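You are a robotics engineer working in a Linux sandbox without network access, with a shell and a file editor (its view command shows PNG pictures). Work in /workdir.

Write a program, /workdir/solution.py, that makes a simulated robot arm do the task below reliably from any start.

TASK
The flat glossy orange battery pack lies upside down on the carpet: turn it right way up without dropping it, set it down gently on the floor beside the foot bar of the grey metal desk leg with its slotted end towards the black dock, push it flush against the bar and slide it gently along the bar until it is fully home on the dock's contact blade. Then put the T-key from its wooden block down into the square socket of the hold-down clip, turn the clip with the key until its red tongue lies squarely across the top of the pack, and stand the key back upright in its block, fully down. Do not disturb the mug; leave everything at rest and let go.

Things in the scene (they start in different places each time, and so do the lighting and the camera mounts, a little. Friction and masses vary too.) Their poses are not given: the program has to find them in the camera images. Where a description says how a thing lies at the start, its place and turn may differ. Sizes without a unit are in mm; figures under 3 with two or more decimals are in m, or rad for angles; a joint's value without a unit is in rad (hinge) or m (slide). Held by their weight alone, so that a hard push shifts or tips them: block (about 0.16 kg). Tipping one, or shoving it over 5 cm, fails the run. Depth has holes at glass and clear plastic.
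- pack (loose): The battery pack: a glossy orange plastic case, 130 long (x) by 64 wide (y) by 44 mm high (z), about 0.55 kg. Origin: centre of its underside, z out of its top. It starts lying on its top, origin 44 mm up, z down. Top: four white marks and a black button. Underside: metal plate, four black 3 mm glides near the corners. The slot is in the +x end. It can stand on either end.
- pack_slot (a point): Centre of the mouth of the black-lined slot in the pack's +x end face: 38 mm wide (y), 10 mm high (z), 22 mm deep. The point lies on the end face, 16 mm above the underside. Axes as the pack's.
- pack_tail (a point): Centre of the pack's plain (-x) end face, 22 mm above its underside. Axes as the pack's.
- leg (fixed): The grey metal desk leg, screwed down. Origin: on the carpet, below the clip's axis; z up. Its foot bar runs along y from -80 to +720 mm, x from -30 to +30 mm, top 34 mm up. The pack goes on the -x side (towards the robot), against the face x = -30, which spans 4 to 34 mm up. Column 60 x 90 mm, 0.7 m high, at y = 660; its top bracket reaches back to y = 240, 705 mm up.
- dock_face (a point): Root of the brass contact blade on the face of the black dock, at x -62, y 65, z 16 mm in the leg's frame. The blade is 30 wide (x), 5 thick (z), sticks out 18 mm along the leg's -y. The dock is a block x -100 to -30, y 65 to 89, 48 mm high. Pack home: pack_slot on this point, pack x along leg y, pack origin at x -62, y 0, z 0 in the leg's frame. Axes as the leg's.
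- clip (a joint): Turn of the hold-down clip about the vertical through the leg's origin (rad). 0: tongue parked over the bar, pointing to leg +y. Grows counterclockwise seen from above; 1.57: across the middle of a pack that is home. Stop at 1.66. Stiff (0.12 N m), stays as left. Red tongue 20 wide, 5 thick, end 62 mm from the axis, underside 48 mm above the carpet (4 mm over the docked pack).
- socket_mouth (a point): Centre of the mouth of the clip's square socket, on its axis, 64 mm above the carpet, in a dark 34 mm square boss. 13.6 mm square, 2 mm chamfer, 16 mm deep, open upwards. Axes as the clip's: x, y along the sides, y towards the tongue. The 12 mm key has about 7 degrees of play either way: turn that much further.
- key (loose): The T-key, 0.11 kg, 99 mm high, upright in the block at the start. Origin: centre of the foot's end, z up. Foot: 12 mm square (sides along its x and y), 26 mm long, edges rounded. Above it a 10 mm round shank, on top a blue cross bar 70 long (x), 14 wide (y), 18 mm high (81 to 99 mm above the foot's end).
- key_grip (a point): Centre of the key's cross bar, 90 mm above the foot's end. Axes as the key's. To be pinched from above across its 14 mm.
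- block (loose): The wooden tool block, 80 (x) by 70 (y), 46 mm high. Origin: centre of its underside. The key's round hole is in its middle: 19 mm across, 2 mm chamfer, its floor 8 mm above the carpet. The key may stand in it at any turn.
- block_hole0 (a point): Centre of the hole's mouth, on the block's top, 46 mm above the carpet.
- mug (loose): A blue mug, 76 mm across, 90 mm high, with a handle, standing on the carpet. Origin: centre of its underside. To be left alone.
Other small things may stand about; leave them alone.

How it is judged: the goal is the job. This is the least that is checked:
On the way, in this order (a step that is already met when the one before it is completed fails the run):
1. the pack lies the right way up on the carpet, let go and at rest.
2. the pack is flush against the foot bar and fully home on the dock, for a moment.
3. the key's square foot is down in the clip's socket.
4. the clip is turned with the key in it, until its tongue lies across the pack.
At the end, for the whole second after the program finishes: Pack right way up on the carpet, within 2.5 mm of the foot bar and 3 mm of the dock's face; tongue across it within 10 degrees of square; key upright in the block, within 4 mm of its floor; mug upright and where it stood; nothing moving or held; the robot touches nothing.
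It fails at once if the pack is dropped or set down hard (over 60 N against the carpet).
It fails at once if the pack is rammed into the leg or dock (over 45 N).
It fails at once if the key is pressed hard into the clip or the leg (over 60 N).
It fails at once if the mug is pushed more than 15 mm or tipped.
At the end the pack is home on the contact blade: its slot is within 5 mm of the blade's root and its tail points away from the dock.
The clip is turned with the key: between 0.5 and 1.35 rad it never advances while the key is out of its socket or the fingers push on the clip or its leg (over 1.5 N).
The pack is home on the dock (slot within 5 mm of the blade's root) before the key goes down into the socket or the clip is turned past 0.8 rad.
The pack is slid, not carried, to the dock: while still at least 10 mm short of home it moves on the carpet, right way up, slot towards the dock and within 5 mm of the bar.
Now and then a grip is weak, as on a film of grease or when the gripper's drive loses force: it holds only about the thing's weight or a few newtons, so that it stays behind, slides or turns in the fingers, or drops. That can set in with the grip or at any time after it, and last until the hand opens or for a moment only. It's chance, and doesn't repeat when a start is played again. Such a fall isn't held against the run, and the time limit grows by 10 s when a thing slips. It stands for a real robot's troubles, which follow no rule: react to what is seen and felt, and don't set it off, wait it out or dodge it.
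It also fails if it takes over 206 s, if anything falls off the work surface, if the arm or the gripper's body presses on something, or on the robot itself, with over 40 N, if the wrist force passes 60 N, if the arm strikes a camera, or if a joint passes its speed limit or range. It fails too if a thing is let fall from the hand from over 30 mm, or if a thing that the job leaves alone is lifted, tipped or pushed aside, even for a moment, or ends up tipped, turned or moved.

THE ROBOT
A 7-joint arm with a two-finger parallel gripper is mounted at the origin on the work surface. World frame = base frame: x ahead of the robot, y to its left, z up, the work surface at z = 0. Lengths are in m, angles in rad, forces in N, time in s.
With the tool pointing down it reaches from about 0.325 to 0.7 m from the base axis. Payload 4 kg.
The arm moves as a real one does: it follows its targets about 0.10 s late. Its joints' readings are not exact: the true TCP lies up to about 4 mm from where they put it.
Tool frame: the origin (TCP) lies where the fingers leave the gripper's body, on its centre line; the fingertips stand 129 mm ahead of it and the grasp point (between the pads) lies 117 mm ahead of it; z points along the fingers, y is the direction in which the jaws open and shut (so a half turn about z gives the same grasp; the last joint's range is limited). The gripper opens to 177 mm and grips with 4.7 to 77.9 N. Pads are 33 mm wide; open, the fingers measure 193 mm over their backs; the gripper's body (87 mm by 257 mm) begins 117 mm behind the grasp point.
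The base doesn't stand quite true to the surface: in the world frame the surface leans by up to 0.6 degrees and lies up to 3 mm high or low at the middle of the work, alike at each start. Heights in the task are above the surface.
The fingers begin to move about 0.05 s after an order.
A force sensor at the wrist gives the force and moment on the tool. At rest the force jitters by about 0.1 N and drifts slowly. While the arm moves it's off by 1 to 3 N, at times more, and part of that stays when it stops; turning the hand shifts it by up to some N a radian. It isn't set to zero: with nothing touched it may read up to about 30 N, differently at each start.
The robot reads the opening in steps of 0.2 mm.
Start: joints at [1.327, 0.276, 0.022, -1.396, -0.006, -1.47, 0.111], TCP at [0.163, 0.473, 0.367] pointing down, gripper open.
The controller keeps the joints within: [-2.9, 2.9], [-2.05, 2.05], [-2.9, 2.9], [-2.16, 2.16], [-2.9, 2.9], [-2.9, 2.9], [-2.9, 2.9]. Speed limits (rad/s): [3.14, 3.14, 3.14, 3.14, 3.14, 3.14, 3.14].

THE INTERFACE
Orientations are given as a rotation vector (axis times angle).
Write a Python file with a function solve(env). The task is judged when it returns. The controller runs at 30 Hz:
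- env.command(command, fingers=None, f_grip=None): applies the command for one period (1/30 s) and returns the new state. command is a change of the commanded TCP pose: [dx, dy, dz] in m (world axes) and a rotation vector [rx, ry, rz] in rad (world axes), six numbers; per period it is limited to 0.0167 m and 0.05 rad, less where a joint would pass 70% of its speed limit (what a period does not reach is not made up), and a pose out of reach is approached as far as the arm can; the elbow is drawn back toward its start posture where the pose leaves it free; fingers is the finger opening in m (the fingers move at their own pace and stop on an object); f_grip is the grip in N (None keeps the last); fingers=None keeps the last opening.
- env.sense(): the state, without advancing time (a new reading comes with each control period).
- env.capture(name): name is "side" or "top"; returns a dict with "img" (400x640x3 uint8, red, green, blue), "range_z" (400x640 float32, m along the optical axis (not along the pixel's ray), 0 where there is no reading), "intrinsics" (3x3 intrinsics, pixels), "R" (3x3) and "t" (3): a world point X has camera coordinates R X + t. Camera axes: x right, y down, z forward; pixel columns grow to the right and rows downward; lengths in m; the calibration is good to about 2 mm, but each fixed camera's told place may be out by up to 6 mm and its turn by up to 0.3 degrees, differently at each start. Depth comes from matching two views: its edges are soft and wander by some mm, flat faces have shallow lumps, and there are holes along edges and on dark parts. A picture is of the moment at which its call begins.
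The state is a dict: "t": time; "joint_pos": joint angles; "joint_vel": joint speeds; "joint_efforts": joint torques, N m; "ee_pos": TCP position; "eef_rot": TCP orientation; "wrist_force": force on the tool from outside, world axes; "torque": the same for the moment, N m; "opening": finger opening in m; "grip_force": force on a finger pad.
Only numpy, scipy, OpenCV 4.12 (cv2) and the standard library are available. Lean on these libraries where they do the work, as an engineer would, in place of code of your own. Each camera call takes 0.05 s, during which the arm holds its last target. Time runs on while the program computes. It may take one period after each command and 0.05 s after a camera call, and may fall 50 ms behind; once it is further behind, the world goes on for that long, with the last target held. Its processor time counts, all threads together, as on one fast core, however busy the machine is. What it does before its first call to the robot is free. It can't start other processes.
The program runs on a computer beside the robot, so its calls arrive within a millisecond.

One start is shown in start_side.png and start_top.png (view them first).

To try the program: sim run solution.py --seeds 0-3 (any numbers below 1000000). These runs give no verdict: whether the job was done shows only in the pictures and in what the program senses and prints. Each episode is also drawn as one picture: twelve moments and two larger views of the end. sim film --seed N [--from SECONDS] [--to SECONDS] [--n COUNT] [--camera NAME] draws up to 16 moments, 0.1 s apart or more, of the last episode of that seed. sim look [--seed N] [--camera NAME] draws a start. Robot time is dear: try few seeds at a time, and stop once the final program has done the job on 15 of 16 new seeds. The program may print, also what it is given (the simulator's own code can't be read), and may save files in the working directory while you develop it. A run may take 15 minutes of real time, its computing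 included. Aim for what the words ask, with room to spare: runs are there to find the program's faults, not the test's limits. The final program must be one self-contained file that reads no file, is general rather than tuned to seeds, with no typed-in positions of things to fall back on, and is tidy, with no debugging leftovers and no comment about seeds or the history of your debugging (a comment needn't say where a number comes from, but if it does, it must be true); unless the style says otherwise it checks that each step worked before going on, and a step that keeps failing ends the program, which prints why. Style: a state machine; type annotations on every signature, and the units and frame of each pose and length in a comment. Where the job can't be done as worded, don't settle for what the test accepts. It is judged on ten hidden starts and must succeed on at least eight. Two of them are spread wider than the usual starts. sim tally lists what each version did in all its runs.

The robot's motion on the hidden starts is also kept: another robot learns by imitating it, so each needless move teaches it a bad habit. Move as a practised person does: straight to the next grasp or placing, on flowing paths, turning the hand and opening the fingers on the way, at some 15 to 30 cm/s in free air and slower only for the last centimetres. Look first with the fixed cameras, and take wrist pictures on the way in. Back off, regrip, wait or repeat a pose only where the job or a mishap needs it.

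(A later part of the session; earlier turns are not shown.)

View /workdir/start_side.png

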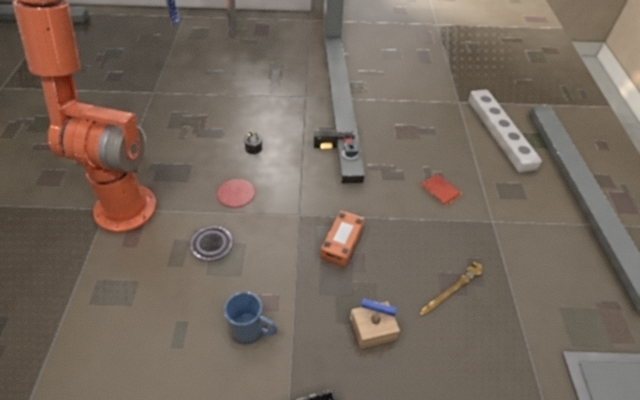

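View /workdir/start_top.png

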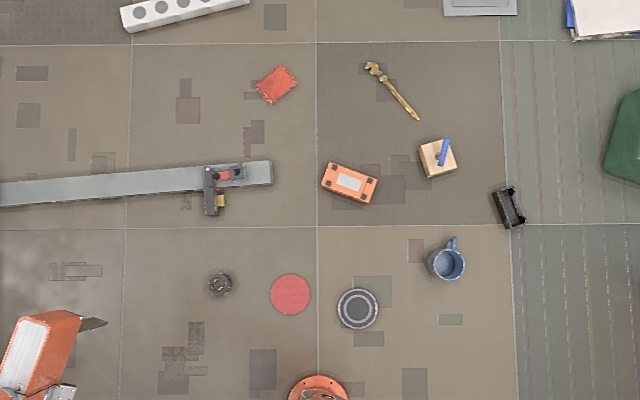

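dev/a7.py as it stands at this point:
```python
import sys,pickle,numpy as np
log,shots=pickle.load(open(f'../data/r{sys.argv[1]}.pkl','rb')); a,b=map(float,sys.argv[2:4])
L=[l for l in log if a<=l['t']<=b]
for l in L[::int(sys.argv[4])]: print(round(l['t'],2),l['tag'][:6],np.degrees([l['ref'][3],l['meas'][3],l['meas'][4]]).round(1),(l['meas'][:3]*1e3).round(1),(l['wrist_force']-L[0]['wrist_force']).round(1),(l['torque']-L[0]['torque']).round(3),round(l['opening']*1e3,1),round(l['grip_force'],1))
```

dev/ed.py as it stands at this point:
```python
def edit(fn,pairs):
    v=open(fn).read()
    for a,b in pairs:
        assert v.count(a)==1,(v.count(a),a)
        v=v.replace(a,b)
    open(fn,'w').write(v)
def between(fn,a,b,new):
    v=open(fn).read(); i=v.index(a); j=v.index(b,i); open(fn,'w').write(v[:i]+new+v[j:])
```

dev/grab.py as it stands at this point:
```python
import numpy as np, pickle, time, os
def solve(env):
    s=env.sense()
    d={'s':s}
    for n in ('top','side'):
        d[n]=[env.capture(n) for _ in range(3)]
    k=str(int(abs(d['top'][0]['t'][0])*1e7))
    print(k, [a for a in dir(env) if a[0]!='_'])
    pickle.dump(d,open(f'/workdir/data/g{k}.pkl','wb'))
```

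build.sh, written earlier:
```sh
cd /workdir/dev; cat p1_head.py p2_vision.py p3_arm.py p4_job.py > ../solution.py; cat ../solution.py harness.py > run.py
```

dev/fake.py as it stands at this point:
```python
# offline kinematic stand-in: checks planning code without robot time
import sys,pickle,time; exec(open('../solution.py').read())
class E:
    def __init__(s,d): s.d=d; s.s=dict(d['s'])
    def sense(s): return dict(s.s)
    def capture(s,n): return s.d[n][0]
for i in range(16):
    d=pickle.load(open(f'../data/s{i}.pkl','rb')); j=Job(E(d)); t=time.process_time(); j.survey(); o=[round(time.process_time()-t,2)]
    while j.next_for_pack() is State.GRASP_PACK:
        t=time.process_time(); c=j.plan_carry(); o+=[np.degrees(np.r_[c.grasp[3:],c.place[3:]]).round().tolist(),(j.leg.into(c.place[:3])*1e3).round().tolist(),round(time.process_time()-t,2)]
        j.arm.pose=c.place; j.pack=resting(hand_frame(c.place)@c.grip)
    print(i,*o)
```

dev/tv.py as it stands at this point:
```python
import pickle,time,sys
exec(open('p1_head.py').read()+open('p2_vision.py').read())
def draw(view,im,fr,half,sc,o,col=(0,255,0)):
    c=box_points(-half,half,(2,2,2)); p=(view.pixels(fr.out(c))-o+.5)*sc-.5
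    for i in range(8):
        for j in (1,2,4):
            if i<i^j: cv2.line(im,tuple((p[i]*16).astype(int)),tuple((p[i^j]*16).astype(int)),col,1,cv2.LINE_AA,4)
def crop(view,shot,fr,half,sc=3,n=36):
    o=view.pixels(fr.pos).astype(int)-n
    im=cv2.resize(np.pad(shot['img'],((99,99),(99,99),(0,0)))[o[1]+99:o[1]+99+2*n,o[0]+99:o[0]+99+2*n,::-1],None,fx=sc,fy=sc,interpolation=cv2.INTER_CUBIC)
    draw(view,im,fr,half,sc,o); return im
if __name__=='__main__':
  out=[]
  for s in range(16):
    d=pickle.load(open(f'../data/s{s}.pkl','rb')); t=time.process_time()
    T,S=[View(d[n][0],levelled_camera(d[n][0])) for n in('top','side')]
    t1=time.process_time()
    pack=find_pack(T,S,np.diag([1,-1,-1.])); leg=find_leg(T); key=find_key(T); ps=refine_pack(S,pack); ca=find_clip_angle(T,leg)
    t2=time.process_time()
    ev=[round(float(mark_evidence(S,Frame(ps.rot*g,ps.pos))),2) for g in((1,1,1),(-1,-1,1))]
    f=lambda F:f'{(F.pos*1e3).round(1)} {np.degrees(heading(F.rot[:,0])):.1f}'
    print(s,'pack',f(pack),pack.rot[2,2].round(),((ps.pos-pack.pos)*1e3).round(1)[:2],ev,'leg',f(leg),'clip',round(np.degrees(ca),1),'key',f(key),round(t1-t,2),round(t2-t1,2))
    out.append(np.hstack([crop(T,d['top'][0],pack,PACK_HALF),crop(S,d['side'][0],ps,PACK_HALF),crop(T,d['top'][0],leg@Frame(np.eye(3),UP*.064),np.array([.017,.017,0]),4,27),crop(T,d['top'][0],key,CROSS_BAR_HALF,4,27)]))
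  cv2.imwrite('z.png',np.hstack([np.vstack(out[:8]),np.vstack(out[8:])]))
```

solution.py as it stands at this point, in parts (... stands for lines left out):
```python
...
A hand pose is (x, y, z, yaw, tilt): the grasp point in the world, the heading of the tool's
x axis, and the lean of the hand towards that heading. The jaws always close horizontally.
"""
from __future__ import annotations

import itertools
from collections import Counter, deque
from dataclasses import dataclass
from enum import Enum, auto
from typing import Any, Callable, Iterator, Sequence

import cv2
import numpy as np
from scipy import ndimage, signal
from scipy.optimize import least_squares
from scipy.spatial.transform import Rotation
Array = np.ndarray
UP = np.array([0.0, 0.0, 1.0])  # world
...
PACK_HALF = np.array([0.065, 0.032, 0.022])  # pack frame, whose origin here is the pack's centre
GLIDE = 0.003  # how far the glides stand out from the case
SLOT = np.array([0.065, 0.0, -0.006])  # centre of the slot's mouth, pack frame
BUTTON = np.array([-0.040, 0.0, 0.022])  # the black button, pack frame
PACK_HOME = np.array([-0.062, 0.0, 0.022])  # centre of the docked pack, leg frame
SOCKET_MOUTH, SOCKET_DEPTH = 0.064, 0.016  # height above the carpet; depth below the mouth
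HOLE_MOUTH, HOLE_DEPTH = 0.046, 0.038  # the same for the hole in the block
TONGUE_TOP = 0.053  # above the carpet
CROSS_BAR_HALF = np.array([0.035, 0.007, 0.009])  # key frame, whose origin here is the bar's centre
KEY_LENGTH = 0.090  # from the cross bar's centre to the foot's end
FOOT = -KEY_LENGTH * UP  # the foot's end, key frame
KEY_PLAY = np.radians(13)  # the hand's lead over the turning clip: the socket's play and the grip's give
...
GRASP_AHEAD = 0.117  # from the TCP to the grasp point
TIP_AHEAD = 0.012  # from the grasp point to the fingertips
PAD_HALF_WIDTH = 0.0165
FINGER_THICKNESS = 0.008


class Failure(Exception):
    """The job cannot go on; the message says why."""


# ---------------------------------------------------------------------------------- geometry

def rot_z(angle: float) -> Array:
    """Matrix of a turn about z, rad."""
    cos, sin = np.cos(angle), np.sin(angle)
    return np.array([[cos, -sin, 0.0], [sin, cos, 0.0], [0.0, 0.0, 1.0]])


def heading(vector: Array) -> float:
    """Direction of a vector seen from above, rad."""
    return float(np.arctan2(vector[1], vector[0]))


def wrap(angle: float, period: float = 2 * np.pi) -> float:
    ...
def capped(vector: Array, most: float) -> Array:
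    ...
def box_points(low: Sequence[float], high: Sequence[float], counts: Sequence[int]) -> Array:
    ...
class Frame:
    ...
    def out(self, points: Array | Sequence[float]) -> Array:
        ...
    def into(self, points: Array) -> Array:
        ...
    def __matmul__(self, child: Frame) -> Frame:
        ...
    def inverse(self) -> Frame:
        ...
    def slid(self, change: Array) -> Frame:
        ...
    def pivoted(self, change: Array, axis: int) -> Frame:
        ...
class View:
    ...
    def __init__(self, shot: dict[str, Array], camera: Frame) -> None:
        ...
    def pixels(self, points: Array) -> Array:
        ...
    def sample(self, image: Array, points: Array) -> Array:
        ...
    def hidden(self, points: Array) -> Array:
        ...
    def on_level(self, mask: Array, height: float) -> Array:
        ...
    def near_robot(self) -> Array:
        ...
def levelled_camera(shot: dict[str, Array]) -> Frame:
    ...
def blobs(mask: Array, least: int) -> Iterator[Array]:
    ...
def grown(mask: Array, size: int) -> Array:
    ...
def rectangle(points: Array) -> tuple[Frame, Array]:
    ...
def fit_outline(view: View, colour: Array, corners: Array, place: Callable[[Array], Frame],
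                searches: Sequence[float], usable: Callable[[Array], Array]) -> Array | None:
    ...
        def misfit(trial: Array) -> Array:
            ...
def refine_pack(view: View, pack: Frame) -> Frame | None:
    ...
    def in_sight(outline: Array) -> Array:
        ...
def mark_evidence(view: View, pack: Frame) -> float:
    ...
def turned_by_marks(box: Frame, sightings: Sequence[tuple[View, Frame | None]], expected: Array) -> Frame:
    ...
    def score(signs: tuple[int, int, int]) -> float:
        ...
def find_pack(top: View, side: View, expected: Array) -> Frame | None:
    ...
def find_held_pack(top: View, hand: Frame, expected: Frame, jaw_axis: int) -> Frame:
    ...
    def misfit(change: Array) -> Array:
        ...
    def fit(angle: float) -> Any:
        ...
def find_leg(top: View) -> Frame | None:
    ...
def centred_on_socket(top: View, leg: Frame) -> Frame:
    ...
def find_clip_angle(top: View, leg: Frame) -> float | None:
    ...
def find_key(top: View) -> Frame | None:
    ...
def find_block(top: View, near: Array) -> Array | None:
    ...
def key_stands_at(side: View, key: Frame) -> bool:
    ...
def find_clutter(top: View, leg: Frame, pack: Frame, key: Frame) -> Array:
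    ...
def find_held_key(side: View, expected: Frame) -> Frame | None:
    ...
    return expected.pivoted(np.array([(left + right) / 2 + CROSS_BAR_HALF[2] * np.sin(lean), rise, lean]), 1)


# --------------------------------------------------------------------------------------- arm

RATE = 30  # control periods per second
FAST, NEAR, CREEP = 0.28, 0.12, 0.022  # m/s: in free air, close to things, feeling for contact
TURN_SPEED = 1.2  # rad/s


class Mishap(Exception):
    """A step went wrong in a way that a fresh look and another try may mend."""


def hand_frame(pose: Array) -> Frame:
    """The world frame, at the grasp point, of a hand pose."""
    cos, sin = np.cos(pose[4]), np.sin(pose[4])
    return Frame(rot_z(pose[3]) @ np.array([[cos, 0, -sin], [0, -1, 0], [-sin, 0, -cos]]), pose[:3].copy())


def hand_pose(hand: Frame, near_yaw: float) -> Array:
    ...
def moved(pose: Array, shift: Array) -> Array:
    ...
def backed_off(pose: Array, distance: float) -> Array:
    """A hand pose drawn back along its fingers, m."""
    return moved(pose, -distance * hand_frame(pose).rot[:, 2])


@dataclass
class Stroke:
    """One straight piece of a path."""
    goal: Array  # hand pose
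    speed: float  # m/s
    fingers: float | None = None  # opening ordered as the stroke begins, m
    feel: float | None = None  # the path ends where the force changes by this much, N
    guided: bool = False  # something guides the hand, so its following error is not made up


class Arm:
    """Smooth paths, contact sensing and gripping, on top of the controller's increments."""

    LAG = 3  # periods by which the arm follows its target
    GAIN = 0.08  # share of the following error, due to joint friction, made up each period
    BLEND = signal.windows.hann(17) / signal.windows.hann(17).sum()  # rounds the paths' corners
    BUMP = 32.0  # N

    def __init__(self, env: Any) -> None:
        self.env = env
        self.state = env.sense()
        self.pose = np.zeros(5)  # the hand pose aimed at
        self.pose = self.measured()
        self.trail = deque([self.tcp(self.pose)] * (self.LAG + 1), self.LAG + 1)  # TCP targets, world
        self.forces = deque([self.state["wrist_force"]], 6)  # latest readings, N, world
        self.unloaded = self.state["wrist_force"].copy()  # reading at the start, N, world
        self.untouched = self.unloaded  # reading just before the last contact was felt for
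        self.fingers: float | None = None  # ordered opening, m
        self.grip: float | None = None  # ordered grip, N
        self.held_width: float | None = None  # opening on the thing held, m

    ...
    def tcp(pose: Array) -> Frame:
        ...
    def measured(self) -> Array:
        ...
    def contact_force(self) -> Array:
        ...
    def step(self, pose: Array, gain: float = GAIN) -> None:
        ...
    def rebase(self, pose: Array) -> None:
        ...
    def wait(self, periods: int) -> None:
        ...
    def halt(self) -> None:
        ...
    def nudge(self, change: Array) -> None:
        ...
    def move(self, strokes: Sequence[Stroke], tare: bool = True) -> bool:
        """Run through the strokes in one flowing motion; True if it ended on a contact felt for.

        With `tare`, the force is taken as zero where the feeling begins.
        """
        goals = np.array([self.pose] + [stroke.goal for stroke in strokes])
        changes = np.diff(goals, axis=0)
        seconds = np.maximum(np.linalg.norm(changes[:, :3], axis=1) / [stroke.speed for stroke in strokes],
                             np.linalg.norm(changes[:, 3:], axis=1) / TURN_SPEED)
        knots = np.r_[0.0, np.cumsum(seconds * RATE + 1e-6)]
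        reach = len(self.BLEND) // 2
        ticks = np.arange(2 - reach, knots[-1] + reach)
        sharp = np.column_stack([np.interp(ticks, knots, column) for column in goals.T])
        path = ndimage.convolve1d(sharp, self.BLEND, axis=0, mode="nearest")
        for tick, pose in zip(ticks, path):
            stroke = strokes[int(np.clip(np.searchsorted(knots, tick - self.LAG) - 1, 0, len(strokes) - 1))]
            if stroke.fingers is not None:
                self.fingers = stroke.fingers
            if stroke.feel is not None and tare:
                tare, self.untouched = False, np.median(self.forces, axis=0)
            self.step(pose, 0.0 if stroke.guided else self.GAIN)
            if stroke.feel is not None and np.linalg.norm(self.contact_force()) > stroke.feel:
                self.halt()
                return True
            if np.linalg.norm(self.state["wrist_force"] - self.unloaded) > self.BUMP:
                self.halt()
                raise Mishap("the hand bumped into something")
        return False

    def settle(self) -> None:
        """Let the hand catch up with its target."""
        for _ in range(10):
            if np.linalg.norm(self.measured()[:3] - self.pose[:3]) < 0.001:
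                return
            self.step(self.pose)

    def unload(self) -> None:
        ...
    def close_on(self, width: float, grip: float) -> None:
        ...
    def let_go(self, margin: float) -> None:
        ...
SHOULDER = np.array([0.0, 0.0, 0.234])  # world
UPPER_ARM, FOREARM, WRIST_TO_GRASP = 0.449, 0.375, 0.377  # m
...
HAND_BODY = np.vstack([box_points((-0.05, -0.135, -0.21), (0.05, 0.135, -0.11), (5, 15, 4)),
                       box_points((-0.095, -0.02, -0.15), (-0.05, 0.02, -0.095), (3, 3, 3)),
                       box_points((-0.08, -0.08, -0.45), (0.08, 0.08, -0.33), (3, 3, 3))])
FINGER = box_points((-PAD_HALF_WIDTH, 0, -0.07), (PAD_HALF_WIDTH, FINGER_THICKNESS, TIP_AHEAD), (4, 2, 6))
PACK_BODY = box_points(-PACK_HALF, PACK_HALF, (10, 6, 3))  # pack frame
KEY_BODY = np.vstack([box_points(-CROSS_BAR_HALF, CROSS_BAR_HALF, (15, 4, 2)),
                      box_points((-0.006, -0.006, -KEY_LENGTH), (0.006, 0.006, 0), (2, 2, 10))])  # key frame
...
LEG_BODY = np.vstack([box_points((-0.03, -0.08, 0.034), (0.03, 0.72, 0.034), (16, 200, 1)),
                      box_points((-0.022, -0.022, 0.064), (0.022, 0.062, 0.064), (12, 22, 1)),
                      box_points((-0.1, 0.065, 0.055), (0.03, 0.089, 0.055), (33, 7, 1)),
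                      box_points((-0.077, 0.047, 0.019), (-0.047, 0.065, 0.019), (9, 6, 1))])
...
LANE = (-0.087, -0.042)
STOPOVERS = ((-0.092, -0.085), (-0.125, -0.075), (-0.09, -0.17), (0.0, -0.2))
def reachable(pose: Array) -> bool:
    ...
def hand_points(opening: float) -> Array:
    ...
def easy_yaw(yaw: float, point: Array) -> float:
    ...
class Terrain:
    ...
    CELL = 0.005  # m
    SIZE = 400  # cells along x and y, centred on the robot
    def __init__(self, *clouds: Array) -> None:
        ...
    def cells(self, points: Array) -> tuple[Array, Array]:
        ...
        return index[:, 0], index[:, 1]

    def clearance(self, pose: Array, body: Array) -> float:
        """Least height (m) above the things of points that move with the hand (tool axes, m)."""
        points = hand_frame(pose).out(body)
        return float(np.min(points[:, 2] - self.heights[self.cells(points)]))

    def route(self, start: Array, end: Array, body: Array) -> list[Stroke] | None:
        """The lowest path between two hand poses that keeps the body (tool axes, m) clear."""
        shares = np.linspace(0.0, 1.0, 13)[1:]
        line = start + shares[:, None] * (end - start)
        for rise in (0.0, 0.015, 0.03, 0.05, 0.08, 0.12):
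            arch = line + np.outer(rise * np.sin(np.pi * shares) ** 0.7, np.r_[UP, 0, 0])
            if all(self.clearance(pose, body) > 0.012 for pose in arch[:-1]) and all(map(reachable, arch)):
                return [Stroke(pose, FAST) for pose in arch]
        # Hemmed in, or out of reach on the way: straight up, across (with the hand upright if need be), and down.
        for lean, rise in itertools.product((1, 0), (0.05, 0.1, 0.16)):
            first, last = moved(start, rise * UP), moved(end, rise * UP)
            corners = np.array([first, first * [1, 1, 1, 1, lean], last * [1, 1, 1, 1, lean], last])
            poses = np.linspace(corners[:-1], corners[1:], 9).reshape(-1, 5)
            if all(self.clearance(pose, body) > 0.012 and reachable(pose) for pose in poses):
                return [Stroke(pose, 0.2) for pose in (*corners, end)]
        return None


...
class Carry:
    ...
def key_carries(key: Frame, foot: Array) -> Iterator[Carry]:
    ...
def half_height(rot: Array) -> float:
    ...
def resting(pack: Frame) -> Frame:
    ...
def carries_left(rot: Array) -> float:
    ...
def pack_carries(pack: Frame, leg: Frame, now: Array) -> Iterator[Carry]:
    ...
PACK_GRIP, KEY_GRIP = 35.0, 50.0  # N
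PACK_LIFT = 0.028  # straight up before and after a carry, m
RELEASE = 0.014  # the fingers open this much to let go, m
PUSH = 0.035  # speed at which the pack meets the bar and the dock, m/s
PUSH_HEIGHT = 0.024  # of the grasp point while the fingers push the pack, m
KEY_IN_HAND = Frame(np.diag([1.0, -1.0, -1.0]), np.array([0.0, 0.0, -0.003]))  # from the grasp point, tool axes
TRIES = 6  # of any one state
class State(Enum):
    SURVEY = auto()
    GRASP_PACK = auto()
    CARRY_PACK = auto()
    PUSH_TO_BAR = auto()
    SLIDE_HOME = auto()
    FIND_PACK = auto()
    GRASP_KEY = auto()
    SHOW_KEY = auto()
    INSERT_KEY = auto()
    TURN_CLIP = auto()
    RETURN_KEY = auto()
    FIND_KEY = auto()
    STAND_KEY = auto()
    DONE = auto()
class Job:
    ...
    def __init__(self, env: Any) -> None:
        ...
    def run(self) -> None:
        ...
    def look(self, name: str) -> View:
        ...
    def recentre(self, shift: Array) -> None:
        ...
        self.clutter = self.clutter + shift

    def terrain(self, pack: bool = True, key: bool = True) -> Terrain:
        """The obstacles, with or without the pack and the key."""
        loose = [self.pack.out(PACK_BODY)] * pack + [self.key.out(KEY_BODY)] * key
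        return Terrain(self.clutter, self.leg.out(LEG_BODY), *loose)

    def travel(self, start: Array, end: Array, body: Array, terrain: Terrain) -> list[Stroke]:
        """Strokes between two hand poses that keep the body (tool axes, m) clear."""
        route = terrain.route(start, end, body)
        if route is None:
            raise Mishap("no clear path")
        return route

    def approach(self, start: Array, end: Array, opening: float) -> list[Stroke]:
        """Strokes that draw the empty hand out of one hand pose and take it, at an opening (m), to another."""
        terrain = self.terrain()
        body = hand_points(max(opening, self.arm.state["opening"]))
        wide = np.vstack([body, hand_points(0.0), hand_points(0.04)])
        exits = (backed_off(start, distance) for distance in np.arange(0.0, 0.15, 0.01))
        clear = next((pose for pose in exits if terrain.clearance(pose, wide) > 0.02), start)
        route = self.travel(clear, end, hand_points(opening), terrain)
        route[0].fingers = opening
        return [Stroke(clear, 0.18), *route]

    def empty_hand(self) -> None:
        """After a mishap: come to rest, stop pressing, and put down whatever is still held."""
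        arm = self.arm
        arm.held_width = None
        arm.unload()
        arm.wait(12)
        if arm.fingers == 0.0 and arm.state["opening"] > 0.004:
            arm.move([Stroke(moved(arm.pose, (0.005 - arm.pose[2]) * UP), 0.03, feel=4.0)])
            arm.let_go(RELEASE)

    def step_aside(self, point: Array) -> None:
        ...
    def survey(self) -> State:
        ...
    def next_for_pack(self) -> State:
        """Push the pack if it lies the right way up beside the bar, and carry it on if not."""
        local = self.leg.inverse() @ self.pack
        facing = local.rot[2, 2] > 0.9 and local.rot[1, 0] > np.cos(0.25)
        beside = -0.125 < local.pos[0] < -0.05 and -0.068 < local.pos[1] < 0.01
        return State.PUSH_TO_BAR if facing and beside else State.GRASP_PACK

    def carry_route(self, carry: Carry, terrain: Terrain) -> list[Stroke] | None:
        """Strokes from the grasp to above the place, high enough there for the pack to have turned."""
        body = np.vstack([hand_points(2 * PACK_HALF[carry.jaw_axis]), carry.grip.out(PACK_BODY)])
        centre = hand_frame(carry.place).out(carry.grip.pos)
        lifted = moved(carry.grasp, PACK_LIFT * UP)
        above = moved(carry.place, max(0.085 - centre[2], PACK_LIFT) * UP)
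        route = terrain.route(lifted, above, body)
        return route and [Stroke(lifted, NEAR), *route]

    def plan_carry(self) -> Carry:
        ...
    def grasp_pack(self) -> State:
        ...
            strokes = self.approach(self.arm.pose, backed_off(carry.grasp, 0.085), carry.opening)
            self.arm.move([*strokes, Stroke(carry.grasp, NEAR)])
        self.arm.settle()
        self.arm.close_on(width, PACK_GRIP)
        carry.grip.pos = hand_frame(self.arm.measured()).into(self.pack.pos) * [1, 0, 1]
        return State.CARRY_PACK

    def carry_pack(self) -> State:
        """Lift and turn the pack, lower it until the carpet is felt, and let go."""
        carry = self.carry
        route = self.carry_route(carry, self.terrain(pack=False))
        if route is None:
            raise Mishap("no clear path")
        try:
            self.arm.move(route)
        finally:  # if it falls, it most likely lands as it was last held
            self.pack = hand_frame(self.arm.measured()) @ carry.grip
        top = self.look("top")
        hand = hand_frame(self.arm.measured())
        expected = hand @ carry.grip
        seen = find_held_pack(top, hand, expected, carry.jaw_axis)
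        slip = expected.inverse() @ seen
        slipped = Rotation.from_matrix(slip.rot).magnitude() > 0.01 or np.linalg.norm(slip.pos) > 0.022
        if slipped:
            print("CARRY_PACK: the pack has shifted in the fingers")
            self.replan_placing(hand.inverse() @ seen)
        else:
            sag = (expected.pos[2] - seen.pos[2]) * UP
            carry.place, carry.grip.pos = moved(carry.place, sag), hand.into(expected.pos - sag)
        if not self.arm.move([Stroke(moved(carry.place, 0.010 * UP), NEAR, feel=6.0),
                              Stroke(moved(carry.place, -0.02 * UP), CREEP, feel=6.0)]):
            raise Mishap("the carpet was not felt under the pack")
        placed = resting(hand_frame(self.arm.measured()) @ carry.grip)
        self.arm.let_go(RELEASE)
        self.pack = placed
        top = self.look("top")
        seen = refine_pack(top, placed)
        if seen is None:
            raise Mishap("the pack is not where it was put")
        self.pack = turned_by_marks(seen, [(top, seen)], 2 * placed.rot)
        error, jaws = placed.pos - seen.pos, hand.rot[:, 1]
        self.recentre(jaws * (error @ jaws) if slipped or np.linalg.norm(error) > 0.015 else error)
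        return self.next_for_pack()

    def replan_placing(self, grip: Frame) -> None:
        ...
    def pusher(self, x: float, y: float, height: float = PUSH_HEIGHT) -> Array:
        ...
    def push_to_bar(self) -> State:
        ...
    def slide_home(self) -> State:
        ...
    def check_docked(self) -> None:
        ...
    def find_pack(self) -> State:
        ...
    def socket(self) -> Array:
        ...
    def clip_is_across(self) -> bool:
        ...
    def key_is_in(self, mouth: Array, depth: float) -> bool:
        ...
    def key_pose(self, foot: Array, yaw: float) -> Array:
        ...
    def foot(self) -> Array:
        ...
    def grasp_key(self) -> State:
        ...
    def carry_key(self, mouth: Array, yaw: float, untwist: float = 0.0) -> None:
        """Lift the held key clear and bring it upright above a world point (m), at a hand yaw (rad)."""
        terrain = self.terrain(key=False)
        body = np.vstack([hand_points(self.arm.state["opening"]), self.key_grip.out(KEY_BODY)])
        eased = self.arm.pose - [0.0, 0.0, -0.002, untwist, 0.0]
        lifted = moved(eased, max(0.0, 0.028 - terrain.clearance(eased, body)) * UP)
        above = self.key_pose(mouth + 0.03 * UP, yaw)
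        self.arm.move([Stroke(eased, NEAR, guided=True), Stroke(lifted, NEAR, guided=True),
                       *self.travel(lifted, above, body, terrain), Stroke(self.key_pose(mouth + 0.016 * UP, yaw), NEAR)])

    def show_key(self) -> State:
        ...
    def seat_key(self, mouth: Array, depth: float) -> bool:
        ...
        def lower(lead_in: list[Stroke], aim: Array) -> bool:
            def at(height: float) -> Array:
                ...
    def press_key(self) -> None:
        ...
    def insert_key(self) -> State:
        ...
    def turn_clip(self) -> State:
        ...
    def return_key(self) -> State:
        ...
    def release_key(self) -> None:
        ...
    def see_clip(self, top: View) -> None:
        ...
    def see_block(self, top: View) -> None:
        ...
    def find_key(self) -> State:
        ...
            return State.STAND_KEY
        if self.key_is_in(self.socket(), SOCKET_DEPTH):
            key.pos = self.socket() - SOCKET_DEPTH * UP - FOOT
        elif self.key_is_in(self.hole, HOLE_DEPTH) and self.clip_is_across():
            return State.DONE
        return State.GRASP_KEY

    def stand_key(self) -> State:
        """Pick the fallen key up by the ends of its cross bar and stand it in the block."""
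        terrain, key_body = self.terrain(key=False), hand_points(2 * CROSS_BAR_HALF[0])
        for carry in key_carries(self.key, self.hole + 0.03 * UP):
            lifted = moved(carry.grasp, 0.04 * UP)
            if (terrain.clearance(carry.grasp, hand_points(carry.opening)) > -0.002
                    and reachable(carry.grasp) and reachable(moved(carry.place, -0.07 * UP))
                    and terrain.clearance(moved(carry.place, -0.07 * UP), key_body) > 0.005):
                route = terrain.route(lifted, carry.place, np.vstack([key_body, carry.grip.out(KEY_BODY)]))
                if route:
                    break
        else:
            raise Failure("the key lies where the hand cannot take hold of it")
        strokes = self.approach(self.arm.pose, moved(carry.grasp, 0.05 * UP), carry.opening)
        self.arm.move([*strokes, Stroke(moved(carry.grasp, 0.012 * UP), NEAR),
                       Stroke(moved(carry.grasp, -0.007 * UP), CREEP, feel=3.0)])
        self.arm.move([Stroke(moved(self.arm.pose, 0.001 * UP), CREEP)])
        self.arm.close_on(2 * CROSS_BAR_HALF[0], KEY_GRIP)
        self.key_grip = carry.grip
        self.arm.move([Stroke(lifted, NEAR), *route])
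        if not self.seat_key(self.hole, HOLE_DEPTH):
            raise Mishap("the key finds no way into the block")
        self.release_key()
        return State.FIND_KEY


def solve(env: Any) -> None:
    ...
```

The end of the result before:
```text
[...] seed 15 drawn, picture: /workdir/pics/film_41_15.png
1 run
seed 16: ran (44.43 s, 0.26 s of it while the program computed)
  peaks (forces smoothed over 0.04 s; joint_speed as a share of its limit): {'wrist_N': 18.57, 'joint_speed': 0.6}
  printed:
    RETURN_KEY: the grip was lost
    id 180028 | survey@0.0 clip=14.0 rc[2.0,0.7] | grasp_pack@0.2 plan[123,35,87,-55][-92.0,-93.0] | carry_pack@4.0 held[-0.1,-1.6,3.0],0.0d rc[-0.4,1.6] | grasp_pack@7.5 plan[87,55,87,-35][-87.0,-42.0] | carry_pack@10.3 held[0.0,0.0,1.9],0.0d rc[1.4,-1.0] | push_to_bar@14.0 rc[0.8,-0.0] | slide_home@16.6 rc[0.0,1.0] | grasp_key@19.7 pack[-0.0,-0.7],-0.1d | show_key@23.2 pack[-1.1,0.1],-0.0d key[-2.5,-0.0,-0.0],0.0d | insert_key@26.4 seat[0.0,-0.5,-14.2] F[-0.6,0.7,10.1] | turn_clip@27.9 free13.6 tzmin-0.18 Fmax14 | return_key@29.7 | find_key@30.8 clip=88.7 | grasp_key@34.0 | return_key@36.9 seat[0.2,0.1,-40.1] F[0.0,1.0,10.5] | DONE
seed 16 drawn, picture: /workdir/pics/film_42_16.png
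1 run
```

```bash
cd /workdir; sim film --seed 13 --from 4.8 --to 8.4 --n 12 --camera side; cd dev; python3 a7.py 288022 5.2 8.3 3; ls -t ../pics | head -1
```

View /workdir/pics/film_40_13.png

```text
picture: /workdir/pics/part_1_13.png
5.22 carry_ [85.7 86.  -8. ] [494.6 109.2  89.5] [0. 0. 0.] [0. 0. 0.] 63.9 35.0
5.32 carry_ [ 85.7  86.1 -14.9] [494.1 115.4  91.6] [ 0.1 -0.4  7.3] [0.266 0.023 0.011] 65.7 0.0
5.42 carry_ [ 85.8  85.8 -21.9] [497.5 122.1  95.9] [-1.4 -2.3  5.6] [0.009 0.132 0.049] 66.8 0.0
5.52 carry_ [ 85.9  85.5 -28.5] [501.  126.6  97.7] [-0.4 -1.   7. ] [0.137 0.064 0.032] 66.8 0.0
5.62 carry_ [ 85.9  85.7 -35.3] [500.8 132.7  97.5] [-1.1  0.1  6.2] [0.103 0.075 0.039] 66.8 0.0
5.72 carry_ [ 86.   85.8 -42. ] [500.7 137.6  96.1] [-0.2 -0.7  5.1] [0.094 0.08  0.057] 66.8 0.0
5.82 carry_ [ 86.   85.5 -47.8] [501.5 137.8  93.3] [-1.2 -0.9  4.7] [-0.096  0.095  0.056] 62.5 0.0
5.92 find_p [ 86.   85.5 -51.8] [501.3 142.2  92. ] [-0.7 -1.2  4.6] [-0.108  0.111  0.054] 45.2 0.0
6.02 find_p [ 86.   85.5 -53.4] [501.5 144.6  91.7] [-0.6 -0.6  5.7] [-0.014  0.099  0.053] 25.6 0.0
6.12 find_p [ 86.   85.6 -53.9] [501.2 148.2  92.4] [-0.  -0.9  5.2] [-0.007  0.095  0.054] 6.3 0.0
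6.22 find_p [ 86.   85.8 -54.1] [500.4 150.8  92.1] [-0.4 -1.3  6.3] [-0.016  0.093  0.061] 0.7 0.0
6.42 grasp_ [ 85.9  85.9 -54.3] [499.3 153.1  91.5] [-0.4 -1.   5.6] [-0.023  0.079  0.06 ] 0.5 0.0
6.52 grasp_ [ 85.9  85.8 -54.3] [499.3 153.   91.4] [-0.3 -1.   5.3] [-0.009  0.079  0.05 ] 0.5 0.0
6.62 grasp_ [ 86.3  85.7 -53.8] [498.3 151.5  90.5] [-0.6 -0.6  5.1] [0.031 0.072 0.046] 0.5 0.0
6.72 grasp_ [ 86.9  85.9 -51.3] [496.5 144.7  89.9] [-1.4 -2.2  4.5] [-0.019  0.084  0.053] 0.5 0.0
6.82 grasp_ [ 87.7  86.4 -46.7] [495.6 136.1  91.9] [ 0.7 -1.   6.1] [0.011 0.053 0.041] 0.5 0.0
6.92 grasp_ [ 88.3  87.2 -41.5] [495.2 127.4  93.9] [-1.  -1.7  6.1] [0.047 0.034 0.047] 0.5 0.0
7.02 grasp_ [ 88.5  88.  -37.8] [494.5 126.   92.9] [-0.3 -2.1  6. ] [0.082 0.086 0.107] 0.5 0.0
7.12 grasp_ [ 88.6  88.6 -36. ] [496.7 129.1  88.3] [-1.  -1.2  5.9] [0.078 0.025 0.057] 0.5 0.0
7.22 grasp_ [ 88.6  88.5 -35.2] [498.3 130.5  80.7] [-0.3 -0.2  6.3] [0.115 0.023 0.066] 0.5 0.0
7.32 grasp_ [ 88.6  88.4 -34.8] [497.8 133.7  69.7] [-0.8 -1.3  5.7] [0.092 0.025 0.05 ] 0.5 0.0
7.42 grasp_ [ 88.6  88.3 -34.7] [497.6 138.2  58.7] [ -4.6 -12.1  35.2] [1.459 0.838 0.636] 0.5 14.1
7.52 find_p [ 87.9  88.  -35. ] [498.9 140.4  56.4] [-3.3 -9.2 49.1] [3.668 0.617 0.559] 0.5 22.2
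7.62 find_p [ 87.9  87.9 -35.4] [500.4 142.2  57.2] [ 0.4 -2.2 19.7] [ 1.791 -0.304 -0.081] 0.5 6.8
7.72 find_p [ 87.9  88.  -35.3] [500.3 142.2  57.5] [ 1.9 -1.4 13.6] [ 1.033 -0.537 -0.262] 0.5 3.9
7.82 find_p [ 87.9  88.  -35.3] [500.2 142.1  57.8] [ 2.8 -1.  11.3] [ 0.818 -0.702 -0.37 ] 0.5 2.8
7.92 find_p [ 87.9  88.  -35.3] [500.2 142.1  57.8] [ 3.  -1.  10.9] [ 0.791 -0.707 -0.388] 0.5 2.6
8.02 find_p [ 87.9  88.  -35.3] [500.2 142.1  57.8] [ 2.9 -0.9 10.9] [ 0.786 -0.733 -0.4  ] 0.5 2.6
8.22 grasp_ [ 88.   88.  -35.3] [500.2 142.1  57.8] [ 2.8 -1.  10.9] [ 0.774 -0.73  -0.402] 0.5 2.6
part_1_13.png
```

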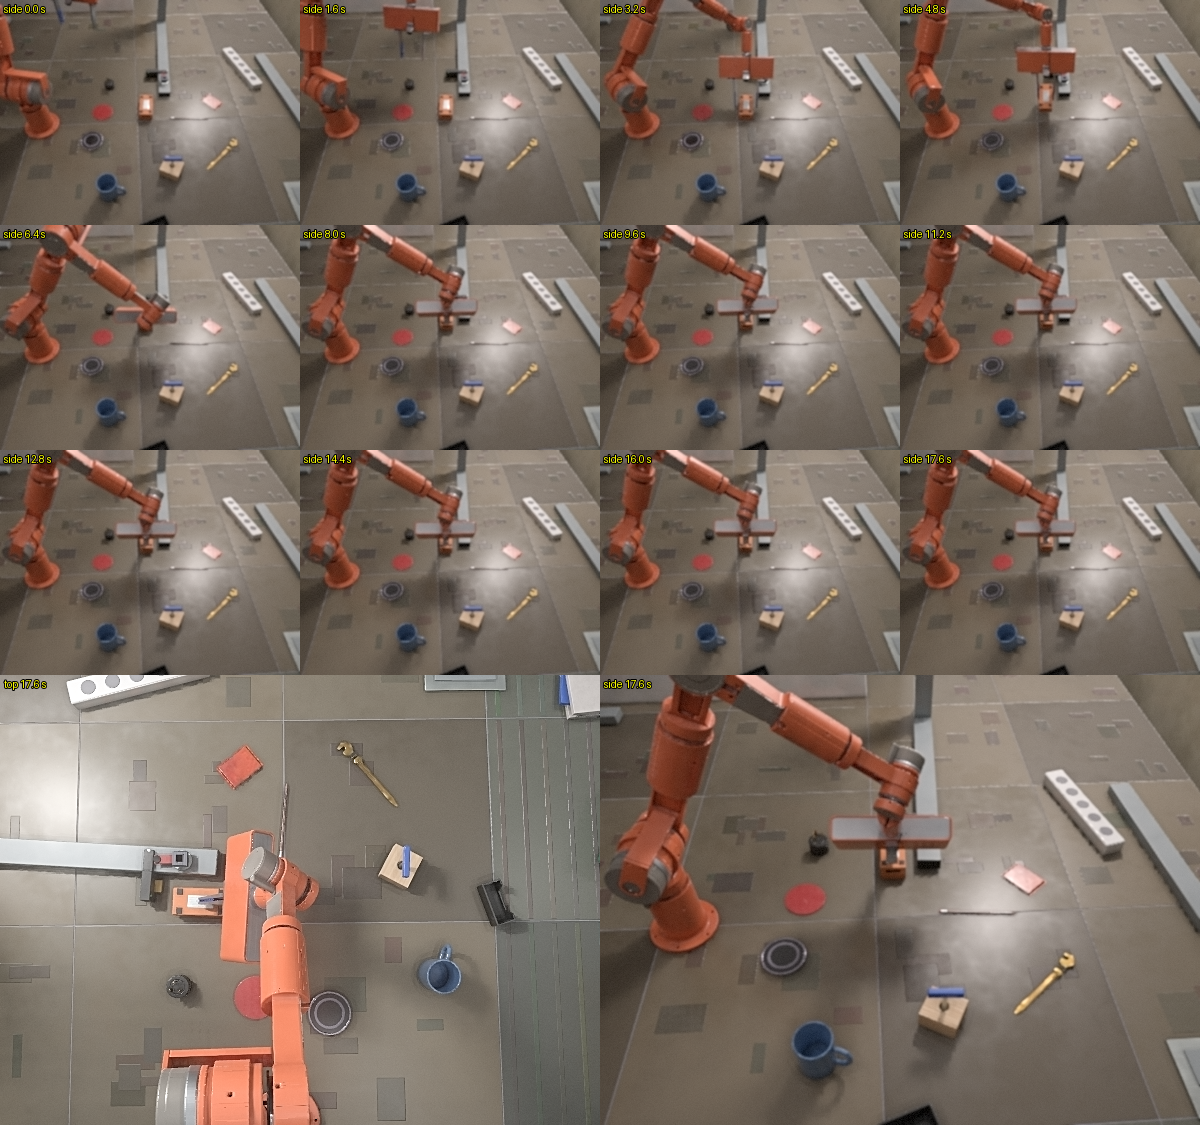

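```bash
cd /workdir/dev; python3 - <<'E'
from ed import *
between('p3_arm.py','        goals = np.array([self.pose]','    def settle','''        goals = np.array([self.pose] + [stroke.goal for stroke in strokes])
        changes = np.diff(goals, axis=0)
        seconds = np.max([np.linalg.norm(changes[:, :3], axis=1) / [stroke.speed for stroke in strokes],
                          np.linalg.norm(changes[:, 3:], axis=1) / TURN_SPEED,
                          [stroke.seconds for stroke in strokes]], axis=0)
        knots = np.r_[0.0, np.cumsum(seconds * RATE + 1e-6)]
        reach = len(self.BLEND) // 2
        ticks = np.arange(2 - reach, knots[-1] + reach)
        sharp = np.column_stack([np.interp(ticks, knots, column) for column in goals.T])
        for tick, pose in zip(ticks, ndimage.convolve1d(sharp, self.BLEND, axis=0, mode="nearest")):
            begun = strokes[:max(1, np.searchsorted(knots, tick - self.LAG))]
            stroke = begun[-1]
            self.fingers = next((each.fingers for each in begun[::-1] if each.fingers is not None), self.fingers)
            if stroke.feel is not None and tare:
                tare, self.untouched = False, np.median(self.forces, axis=0)
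            self.step(pose, 0.0 if stroke.guided else self.GAIN)
            if stroke.feel is not None and np.linalg.norm(self.contact_force()) > stroke.feel:
                self.halt()
                return True
            if self.bumped(in_free_air=stroke.feel is None and not stroke.guided):
                self.halt()
                raise Mishap("the hand bumped into something")
        return False

    def bumped(self, in_free_air: bool) -> bool:
        """Whether the force is too high, or, where no contact is meant, is rising fast."""
        before, now = (np.linalg.norm(self.forces[index] - self.unloaded) for index in (-4, -1))
        return now > 32.0 or (in_free_air and now > 15.0 and now > before + 9.0)

''')
edit('p3_arm.py',[("    BUMP = 32.0  # N\n",""),('deque([self.state["wrist_force"]], 6)','deque([self.state["wrist_force"]] * 6, 6)'),
("is not made up\n","is not made up\n    seconds: float = 0.0  # the least time it takes\n"),
("TURN_SPEED = 1.2  # rad/s\n","TURN_SPEED = 1.2  # rad/s\nFINGER_SPEED = 0.19  # at which the opening changes, m/s\n")])
edit('p4_job.py',[("        route[0].fingers = opening\n","""        for stroke in route:  # the fingers must be ready on arrival
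            stroke.fingers = opening
            stroke.seconds = (abs(opening - self.arm.state["opening"]) / FINGER_SPEED + 0.1) / len(route)
""")])
E
sh build.sh; cat > fake2.py <<'E'
import sys,pickle,time,collections; exec(open('../solution.py').read())
class E:
    def __init__(s,d): s.d=d; s.s=dict(d['s'])
    def sense(s): return dict(s.s)
    def capture(s,n): return s.d[n][0]
rng=np.random.default_rng(0); faces={'down':Rotation.from_euler('x',np.pi),'up':Rotation.identity(),'slotup':Rotation.from_euler('y',-np.pi/2),'slotdown':Rotation.from_euler('y',np.pi/2),'side':Rotation.from_euler('x',np.pi/2)}
res=collections.defaultdict(list); tm=0
for it in range(240):
    d=pickle.load(open(f'../data/s{it%16}.pkl','rb')); j=Job(E(d)); j.survey(); name=(list(faces)+['wide'])[it//16%6]
    while True:
        if name=='wide': R=rot_z(-np.pi/2+rng.uniform(-.9,.9))@faces['down'].as_matrix(); p=[rng.uniform(.39,.65),rng.uniform(-.19,.13)]
        else: R=rot_z(rng.uniform(-np.pi,np.pi))@faces[name].as_matrix(); p=[rng.uniform(.42,.6),rng.uniform(-.13,.18)]
        j.pack=Frame(R,np.r_[p,half_height(R)]); T=j.terrain(pack=False); P=j.pack.out(PACK_BODY*1.15); 
        if T.heights[T.cells(P)].max()<.012: break
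    n=0; p0=(j.leg.into(j.pack.pos)[:2].round(3),round(np.degrees(heading(R[:,1]))))
    try:
        while j.next_for_pack() is State.GRASP_PACK and n<6:
            t=time.process_time(); c=j.plan_carry(); tm=max(tm,time.process_time()-t); j.arm.state['opening']=.08
            if not(np.linalg.norm((c.grasp-j.arm.pose)[:3])<.04 and abs(c.grasp[3]-j.arm.pose[3])<.1): j.approach(j.arm.pose,backed_off(c.grasp,.085),c.opening)
            j.arm.pose=c.place; j.pack=resting(hand_frame(c.place)@c.grip); n+=1
        l=j.leg.into(j.pack.pos); j.approach(j.arm.pose,j.pusher(l[0]-.052,l[1],.075),0.)
        res[name].append(n)
    except (Failure,Mishap) as e: res[name].append('X'); print(name,n,p0,e)
for k,v in res.items(): print(k,collections.Counter(v))
print(tm)
E
OMP_NUM_THREADS=1 python3 fake2.py
```

```text
slotdown 0 (array([-0.064, -0.136]), 153) no clear path
wide 0 (array([-0.064, -0.361]), -139) no clear path
down 2 (array([-0.01 , -0.327]), 69) no clear path
down 0 (array([-0.048, -0.259]), 135) no clear path
down Counter({2: 44, 3: 2, 'X': 2})
up Counter({1: 47, 0: 1})
slotup Counter({2: 34, 1: 14})
slotdown Counter({1: 20, 2: 11, 'X': 1})
side Counter({2: 24, 3: 5, 1: 3})
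wide Counter({2: 31, 'X': 1})
0.18508004099999908
```

```bash
cd /workdir/dev; python3 - <<'E'
from ed import *
between('p4_job.py','    def travel(','    def empty_hand','''    def approach(self, start: Array, end: Array, opening: float) -> list[Stroke]:
        """Strokes that draw the empty hand out of one hand pose and take it, at an opening (m), to another."""
        terrain = self.terrain()
        now = self.arm.state["opening"]
        body = np.vstack([hand_points(each) for each in np.linspace(now, opening, 5)])
        exits = (backed_off(start, distance) for distance in np.arange(0.0, 0.15, 0.01))
        clear = next((pose for pose in exits if terrain.clearance(pose, body) > 0.02), start)
        route = terrain.route(clear, end, hand_points(opening))
        for stroke in route:  # the fingers must be ready on arrival
            stroke.fingers, stroke.seconds = opening, (abs(opening - now) / FINGER_SPEED + 0.1) / len(route)
        return [Stroke(clear, 0.18), *route]

''')
between('p4_job.py','    def carry_route','    def carry_pack','''    def carry_route(self, carry: Carry, terrain: Terrain) -> list[Stroke]:
        """Strokes from the grasp to above the place, high enough there for the pack to have turned."""
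        body = np.vstack([hand_points(2 * PACK_HALF[carry.jaw_axis]), carry.grip.out(PACK_BODY)])
        centre = hand_frame(carry.place).out(carry.grip.pos)
        lifted = moved(carry.grasp, PACK_LIFT * UP)
        above = moved(carry.place, max(0.085 - centre[2], PACK_LIFT) * UP)
        return [Stroke(lifted, NEAR), *terrain.route(lifted, above, body)]

    def way_to_pack(self, carry: Carry) -> list[Stroke]:
        """Strokes that bring the open fingers astride the pack."""
        apart = carry.grasp - self.arm.pose
        astride = self.arm.state["opening"] > 2 * PACK_HALF[carry.jaw_axis] and np.linalg.norm(apart[:3]) < 0.04
        if astride and abs(apart[3]) < 0.1:
            return [Stroke(carry.grasp, NEAR, fingers=carry.opening)]
        return [*self.approach(self.arm.pose, backed_off(carry.grasp, 0.085), carry.opening), Stroke(carry.grasp, NEAR)]

    def plan_carry(self) -> Carry:
        """The best carry of the pack that is within reach and clear of everything."""
        terrain = self.terrain(pack=False)
        for carry in pack_carries(self.pack, self.leg, self.arm.pose):
            if (terrain.clearance(carry.grasp, hand_points(carry.opening)) > 0.004
                    and terrain.clearance(carry.place, hand_points(2 * PACK_HALF[carry.jaw_axis] + RELEASE)) > 0.004
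                    and terrain.clearance(carry.place, carry.grip.out(PACK_BODY)) > -0.001
                    and all(map(reachable, (carry.grasp, backed_off(carry.grasp, 0.085), carry.place)))):
                with suppress(NoPath):
                    self.carry_route(carry, terrain)
                    self.way_to_pack(carry)
                    return carry
        raise Failure("the pack lies where the hand cannot take hold of it")

    def grasp_pack(self) -> State:
        """Take the pack across its sides, with the hand leaning so that it can turn it."""
        self.carry = carry = self.plan_carry()
        self.arm.move(self.way_to_pack(carry))
        self.arm.settle()
        self.arm.close_on(2 * PACK_HALF[carry.jaw_axis], PACK_GRIP)
        carry.grip.pos = hand_frame(self.arm.measured()).into(self.pack.pos) * [1, 0, 1]
        return State.CARRY_PACK

''')
between('p4_job.py','    def stand_key','        self.arm.move([Stroke(moved(self.arm.pose, 0.001','''    def plan_standing(self) -> tuple[Carry, list[Stroke], list[Stroke]]:
        """A clear way to stand the fallen key up: the carry, the strokes to above the key, and those on to the block."""
        terrain, holding = self.terrain(key=False), hand_points(2 * CROSS_BAR_HALF[0])
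        for carry in key_carries(self.key, self.hole + 0.02 * UP):
            above, seated = moved(carry.grasp, 0.05 * UP), moved(carry.place, -0.06 * UP)
            if (terrain.clearance(carry.grasp, hand_points(carry.opening)) > -0.002 and reachable(carry.grasp)
                    and terrain.clearance(seated, holding) > 0.005 and reachable(seated)):
                with suppress(NoPath):
                    onward = terrain.route(above, carry.place, np.vstack([holding, carry.grip.out(KEY_BODY)]))
                    return carry, self.approach(self.arm.pose, above, carry.opening), [Stroke(above, NEAR), *onward]
        raise Failure("the key lies where the hand cannot take hold of it")

    def stand_key(self) -> State:
        """Pick the fallen key up by the ends of its cross bar and stand it in the block."""
        carry, there, onward = self.plan_standing()
        self.arm.move([*there, Stroke(moved(carry.grasp, 0.012 * UP), NEAR),
                       Stroke(moved(carry.grasp, -0.007 * UP), CREEP, feel=3.0)])
''')
edit('p4_job.py',[("""        route = self.carry_route(carry, self.terrain(pack=False))
        if route is None:
            raise Mishap("no clear path")
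        try:
            self.arm.move(route)
""","""        try:
            self.arm.move(self.carry_route(carry, self.terrain(pack=False)))
"""),("*self.travel(lifted, above, body, terrain)","*terrain.route(lifted, above, body)"),("self.arm.move([Stroke(lifted, NEAR), *route])","self.arm.move(onward)")])
edit('p3_arm.py',[("body: Array) -> list[Stroke] | None:","body: Array) -> list[Stroke]:"),("(*corners, end)]\n        return None",'(*corners, end)]\n        raise NoPath("no clear path")'),
('''class Mishap(Exception):
    """A step went wrong in a way that a fresh look and another try may mend."""


''','')])
edit('p1_head.py',[("from dataclasses","from contextlib import suppress\nfrom dataclasses"),('''says why."""
''','''says why."""


class Mishap(Exception):
    """A step went wrong in a way that a fresh look and another try may mend."""


class NoPath(Mishap):
    """There is no clear path within reach between two hand poses."""
''')])
E
sed -i "s/if not(np.linalg.norm((c.grasp.*/pass/" fake2.py; sh build.sh; OMP_NUM_THREADS=1 python3 fake2.py
cd ..; sed -i 's/range(3)/range(1)/' dev/grab.py; sim run dev/grab.py --seeds 100-147 > dev/grab.log; cd dev; cat > fake3.py <<'E'
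import sys,pickle,glob; exec(open('../solution.py').read())
class E:
    def __init__(s,d): s.d=d; s.s=dict(d['s'])
    def sense(s): return dict(s.s)
    def capture(s,n): return s.d[n][0]
rows=[]
for f in sorted(glob.glob('../data/g*.pkl')):
    d=pickle.load(open(f,'rb')); j=Job(E(d))
    try:
        j.survey(); T,S=j.look('top'),j.look('side'); ps=refine_pack(S,j.pack); c=j.plan_carry()
        lid=j.pack.out(box_points((-.04,.02,-.019),(.04,.026,-.019),(9,2,1)))
        r=[*j.pack.pos[:2]*1e3,np.degrees(heading(j.pack.rot[:,0])),j.pack.rot[2,2],*j.leg.pos[:2]*1e3,np.degrees(heading(j.leg.rot[:,0])),np.degrees(j.clip_angle),*j.key.pos[:2]*1e3,mark_evidence(S,ps) if ps else -9,T.sample(T.redness,lid).min(),T.sample(T.blueness,j.key.out([[0,0,.009]]))[0],np.degrees(c.grasp[4]),np.linalg.norm(find_block(T,j.hole)-j.hole)*1e3]
        rows.append(r)
    except Exception as e: print(f,repr(e))
np.set_printoptions(linewidth=200,suppress=True,precision=1); R=np.array(rows); print(len(R)); print(np.percentile(R,[0,4,10,50,90,100],axis=0))
E
python3 fake3.py
```

```bash
cd /workdir/dev; mk(){ (cat run.py; echo "_CASE=$2"; cat hook.py) > t$1.py; }
mk A "('carry_pack',1,1.2,.5,.003)"; mk B "('insert_key',1,0,99,.0002)"; mk C "('turn_clip',1,0,99,None)"; mk D "('carry_pack',1,0.7,99,None)"
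cd ..; for p in A:13 B:17 C:18 D:19; do sim run dev/t${p%:*}.py --seeds ${p#*:} > dev/o${p%:*}.log & done; wait; cat dev/o[A-D].log | grep -v '^1 run'
```

```text
down Counter({2: 45, 3: 2, 4: 1})
up Counter({1: 47, 0: 1})
slotup Counter({2: 34, 1: 14})
slotdown Counter({1: 21, 2: 11})
side Counter({2: 24, 3: 5, 1: 3})
wide Counter({2: 32})
0.36465160999999924
48
[[ 412.2 -178.2 -123.3   -1.   554.3  189.    -7.8   -0.3  576.1 -327.5    0.9   13.7   30.7  -25.     0.6]
 [ 419.9 -169.2 -122.6   -1.   558.7  191.7   -6.9    0.2  578.  -325.9    1.    14.2   31.7   35.     0.8]
 [ 437.7 -152.3 -117.    -1.   561.5  194.7   -5.8    1.   582.  -325.2    1.4   14.6   33.6   35.     0.9]
 [ 518.   -43.8  -93.3   -1.   588.5  215.5   -0.1    7.4  605.5 -299.2    2.    16.2   36.2   35.     1.8]
 [ 591.4   30.9  -69.9   -1.   602.3  239.4    6.7   13.8  622.  -277.1    2.    17.7   40.7   45.     3.2]
 [ 627.1   85.    92.1   -1.   606.7  248.5    7.8   14.7  629.2 -268.3    2.    18.5   42.9   45.     4. ]]
```

```text
seed 13: ran (56.27 s, 0.28 s of it while the program computed)
  peaks (forces smoothed over 0.04 s; joint_speed as a share of its limit): {'wrist_N': 15.65, 'joint_speed': 0.59}
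  printed:
    CARRY_PACK: the grip was lost
    CARRY_PACK: the pack has shifted in the fingers
    CARRY_PACK: the carpet was not felt under the pack
    id 288022 | survey@0.0 clip=2.2 rc[-4.3,-2.8] | grasp_pack@0.2 plan[85,35,86,-55][-92.0,-93.0] | carry_pack@4.0 | find_pack@5.8 | grasp_pack@6.3 plan[89,-35,86,55][-92.0,-77.0] | carry_pack@8.7 held[-3.3,-49.3,34.6],82.0d | find_pack@14.4 | grasp_pack@20.1 plan[86,35,86,-55][-92.0,-93.0] | carry_pack@23.2 held[0.3,4.1,-0.5],0.0d rc[-1.0,-2.6] | grasp_pack@26.6 plan[86,55,86,-35][-87.0,-42.0] | carry_pack@29.4 held[0.0,0.0,2.1],0.0d rc[1.0,-0.1] | push_to_bar@33.1 rc[1.5,-0.1] | slide_home@35.7 rc[0.0,0.3] | grasp_key@38.8 pack[-0.1,-0.4],0.2d | show_key@42.4 pack[-1.1,-0.5],-0.0d key[-3.3,0.0,-0.0],-0.0d | insert_key@45.4 seat[-0.1,-0.5,-14.3] F[-0.6,0.3,5.4] | turn_clip@46.9 free15.9 tzmin-0.15 Fmax13 | return_key@48.8 clip=89.0 seat[0.1,-0.1,-38.2] F[0.1,1.0,7.1] | DONE
seed 13 drawn, picture: /workdir/pics/film_92_13.png
seed 17: ran (47.14 s, 0.28 s of it while the program computed)
  peaks (forces smoothed over 0.04 s; joint_speed as a share of its limit): {'wrist_N': 15.26, 'joint_speed': 0.58}
  printed:
    CARRY_PACK: the pack is not where it was put
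    id 255508 | survey@0.0 clip=0.2 rc[2.4,-4.3] | grasp_pack@0.2 plan[83,45,-92,-45][-92.0,-77.0] | carry_pack@3.4 held[0.1,3.3,-3.0],0.0d rc[5.6,-3.7] | grasp_pack@8.4 plan[-94,65,-92,-25][-87.0,-42.0] | carry_pack@10.9 held[0.0,0.0,-0.3],0.0d rc[0.7,3.9] | grasp_pack@14.8 plan[-91,0,88,0][-87.0,-42.0] | carry_pack@16.3 held[0.4,9.8,-0.4],0.0d | find_pack@21.1 | push_to_bar@24.3 rc[0.2,-0.0] | slide_home@27.0 rc[-0.2,-5.8] | grasp_key@29.8 pack[-0.4,-1.5],-0.1d | show_key@33.2 pack[-1.1,-2.1],-0.3d key[-2.0,-0.0,-0.0],0.0d | insert_key@36.2 seat[0.1,-0.3,-14.4] F[-0.1,0.1,7.3] | turn_clip@37.6 free15.9 tzmin-0.44 Fmax8 | return_key@39.6 clip=89.5 seat[0.0,-0.1,-39.1] F[-0.0,0.1,7.6] | DONE
seed 17 drawn, picture: /workdir/pics/film_93_17.png
seed 18: ran (37.79 s, 0.26 s of it while the program computed)
  peaks (forces smoothed over 0.04 s; joint_speed as a share of its limit): {'wrist_N': 18.69, 'joint_speed': 0.61}
  printed:
    id 347126 | survey@0.0 clip=1.7 rc[-0.2,0.9] | grasp_pack@0.2 plan[54,-35,83,55][-92.0,-77.0] | carry_pack@4.6 held[-1.1,-9.2,8.9],0.0d rc[1.7,4.3] | grasp_pack@8.1 plan[84,-45,83,45][-87.0,-42.0] | carry_pack@10.7 held[0.5,4.5,8.3],0.0d rc[-1.1,-8.7] | push_to_bar@14.5 rc[-0.5,0.1] | slide_home@17.3 rc[-0.3,-2.4] | grasp_key@20.2 pack[-0.5,-0.9],0.4d | show_key@23.7 pack[-2.3,-1.1],-0.1d key[-1.0,-0.0,-0.0],-0.0d | insert_key@26.8 seat[0.7,-0.9,-14.3] F[0.7,0.1,9.1] | turn_clip@28.2 free15.9 tzmin-0.28 Fmax12 | return_key@30.2 clip=89.5 seat[0.3,-0.1,-38.7] F[0.1,0.9,10.1] | DONE
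seed 18 drawn, picture: /workdir/pics/film_91_18.png
seed 19: ran (6.37 s, 0.2 s of it while the program computed)
  peaks (forces smoothed over 0.04 s; joint_speed as a share of its limit): {'wrist_N': 5.77, 'joint_speed': 0.34}
  printed:
    CARRY_PACK: the grip was lost
    state.name.lower())()
      File "/workdir/dev/tD.py", line 1357, in g
        e.tag=name; line.append(f'| {name}@{j.arm.state["t"]:.1f}'); return f()
                                                                            ~^^
      File "/workdir/dev/tD.py", line 1105, in find_pack
        self.empty_hand()
        ~~~~~~~~~~~~~~~^^
      File "/workdir/dev/tD.py", line 916, in empty_hand
        arm.wait(12)
        ~~~~~~~~^^^^
      File "/workdir/dev/tD.py", line 553, in wait
        self.state = self.env.command(np.zeros(6))
                     ~~~~~~~~~~~~~~~~^^^^^^^^^^^^^
      File "/workdir/dev/tD.py", line 1349, in command
        if s.hook: fingers,f_grip=s.hook(s,fingers,f_grip)
                                  ~~~~~~^^^^^^^^^^^^^^^^^^
      File "/workdir/dev/tD.py", line 1412, in _HOOK
        if t>_S['t0']+dur or f>0: _S['done']=True
                             ^^^
    TypeError: '>' not supported between instances of 'NoneType' and 'int'
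    
    id 473570 | survey@0.0 clip=0.5 rc[-0.3,-3.6] | grasp_pack@0.2 plan[97,45,83,-45][-92.0,-93.0] | carry_pack@4.0 | find_pack@5.1
seed 19 drawn, picture: /workdir/pics/film_94_19.png
```

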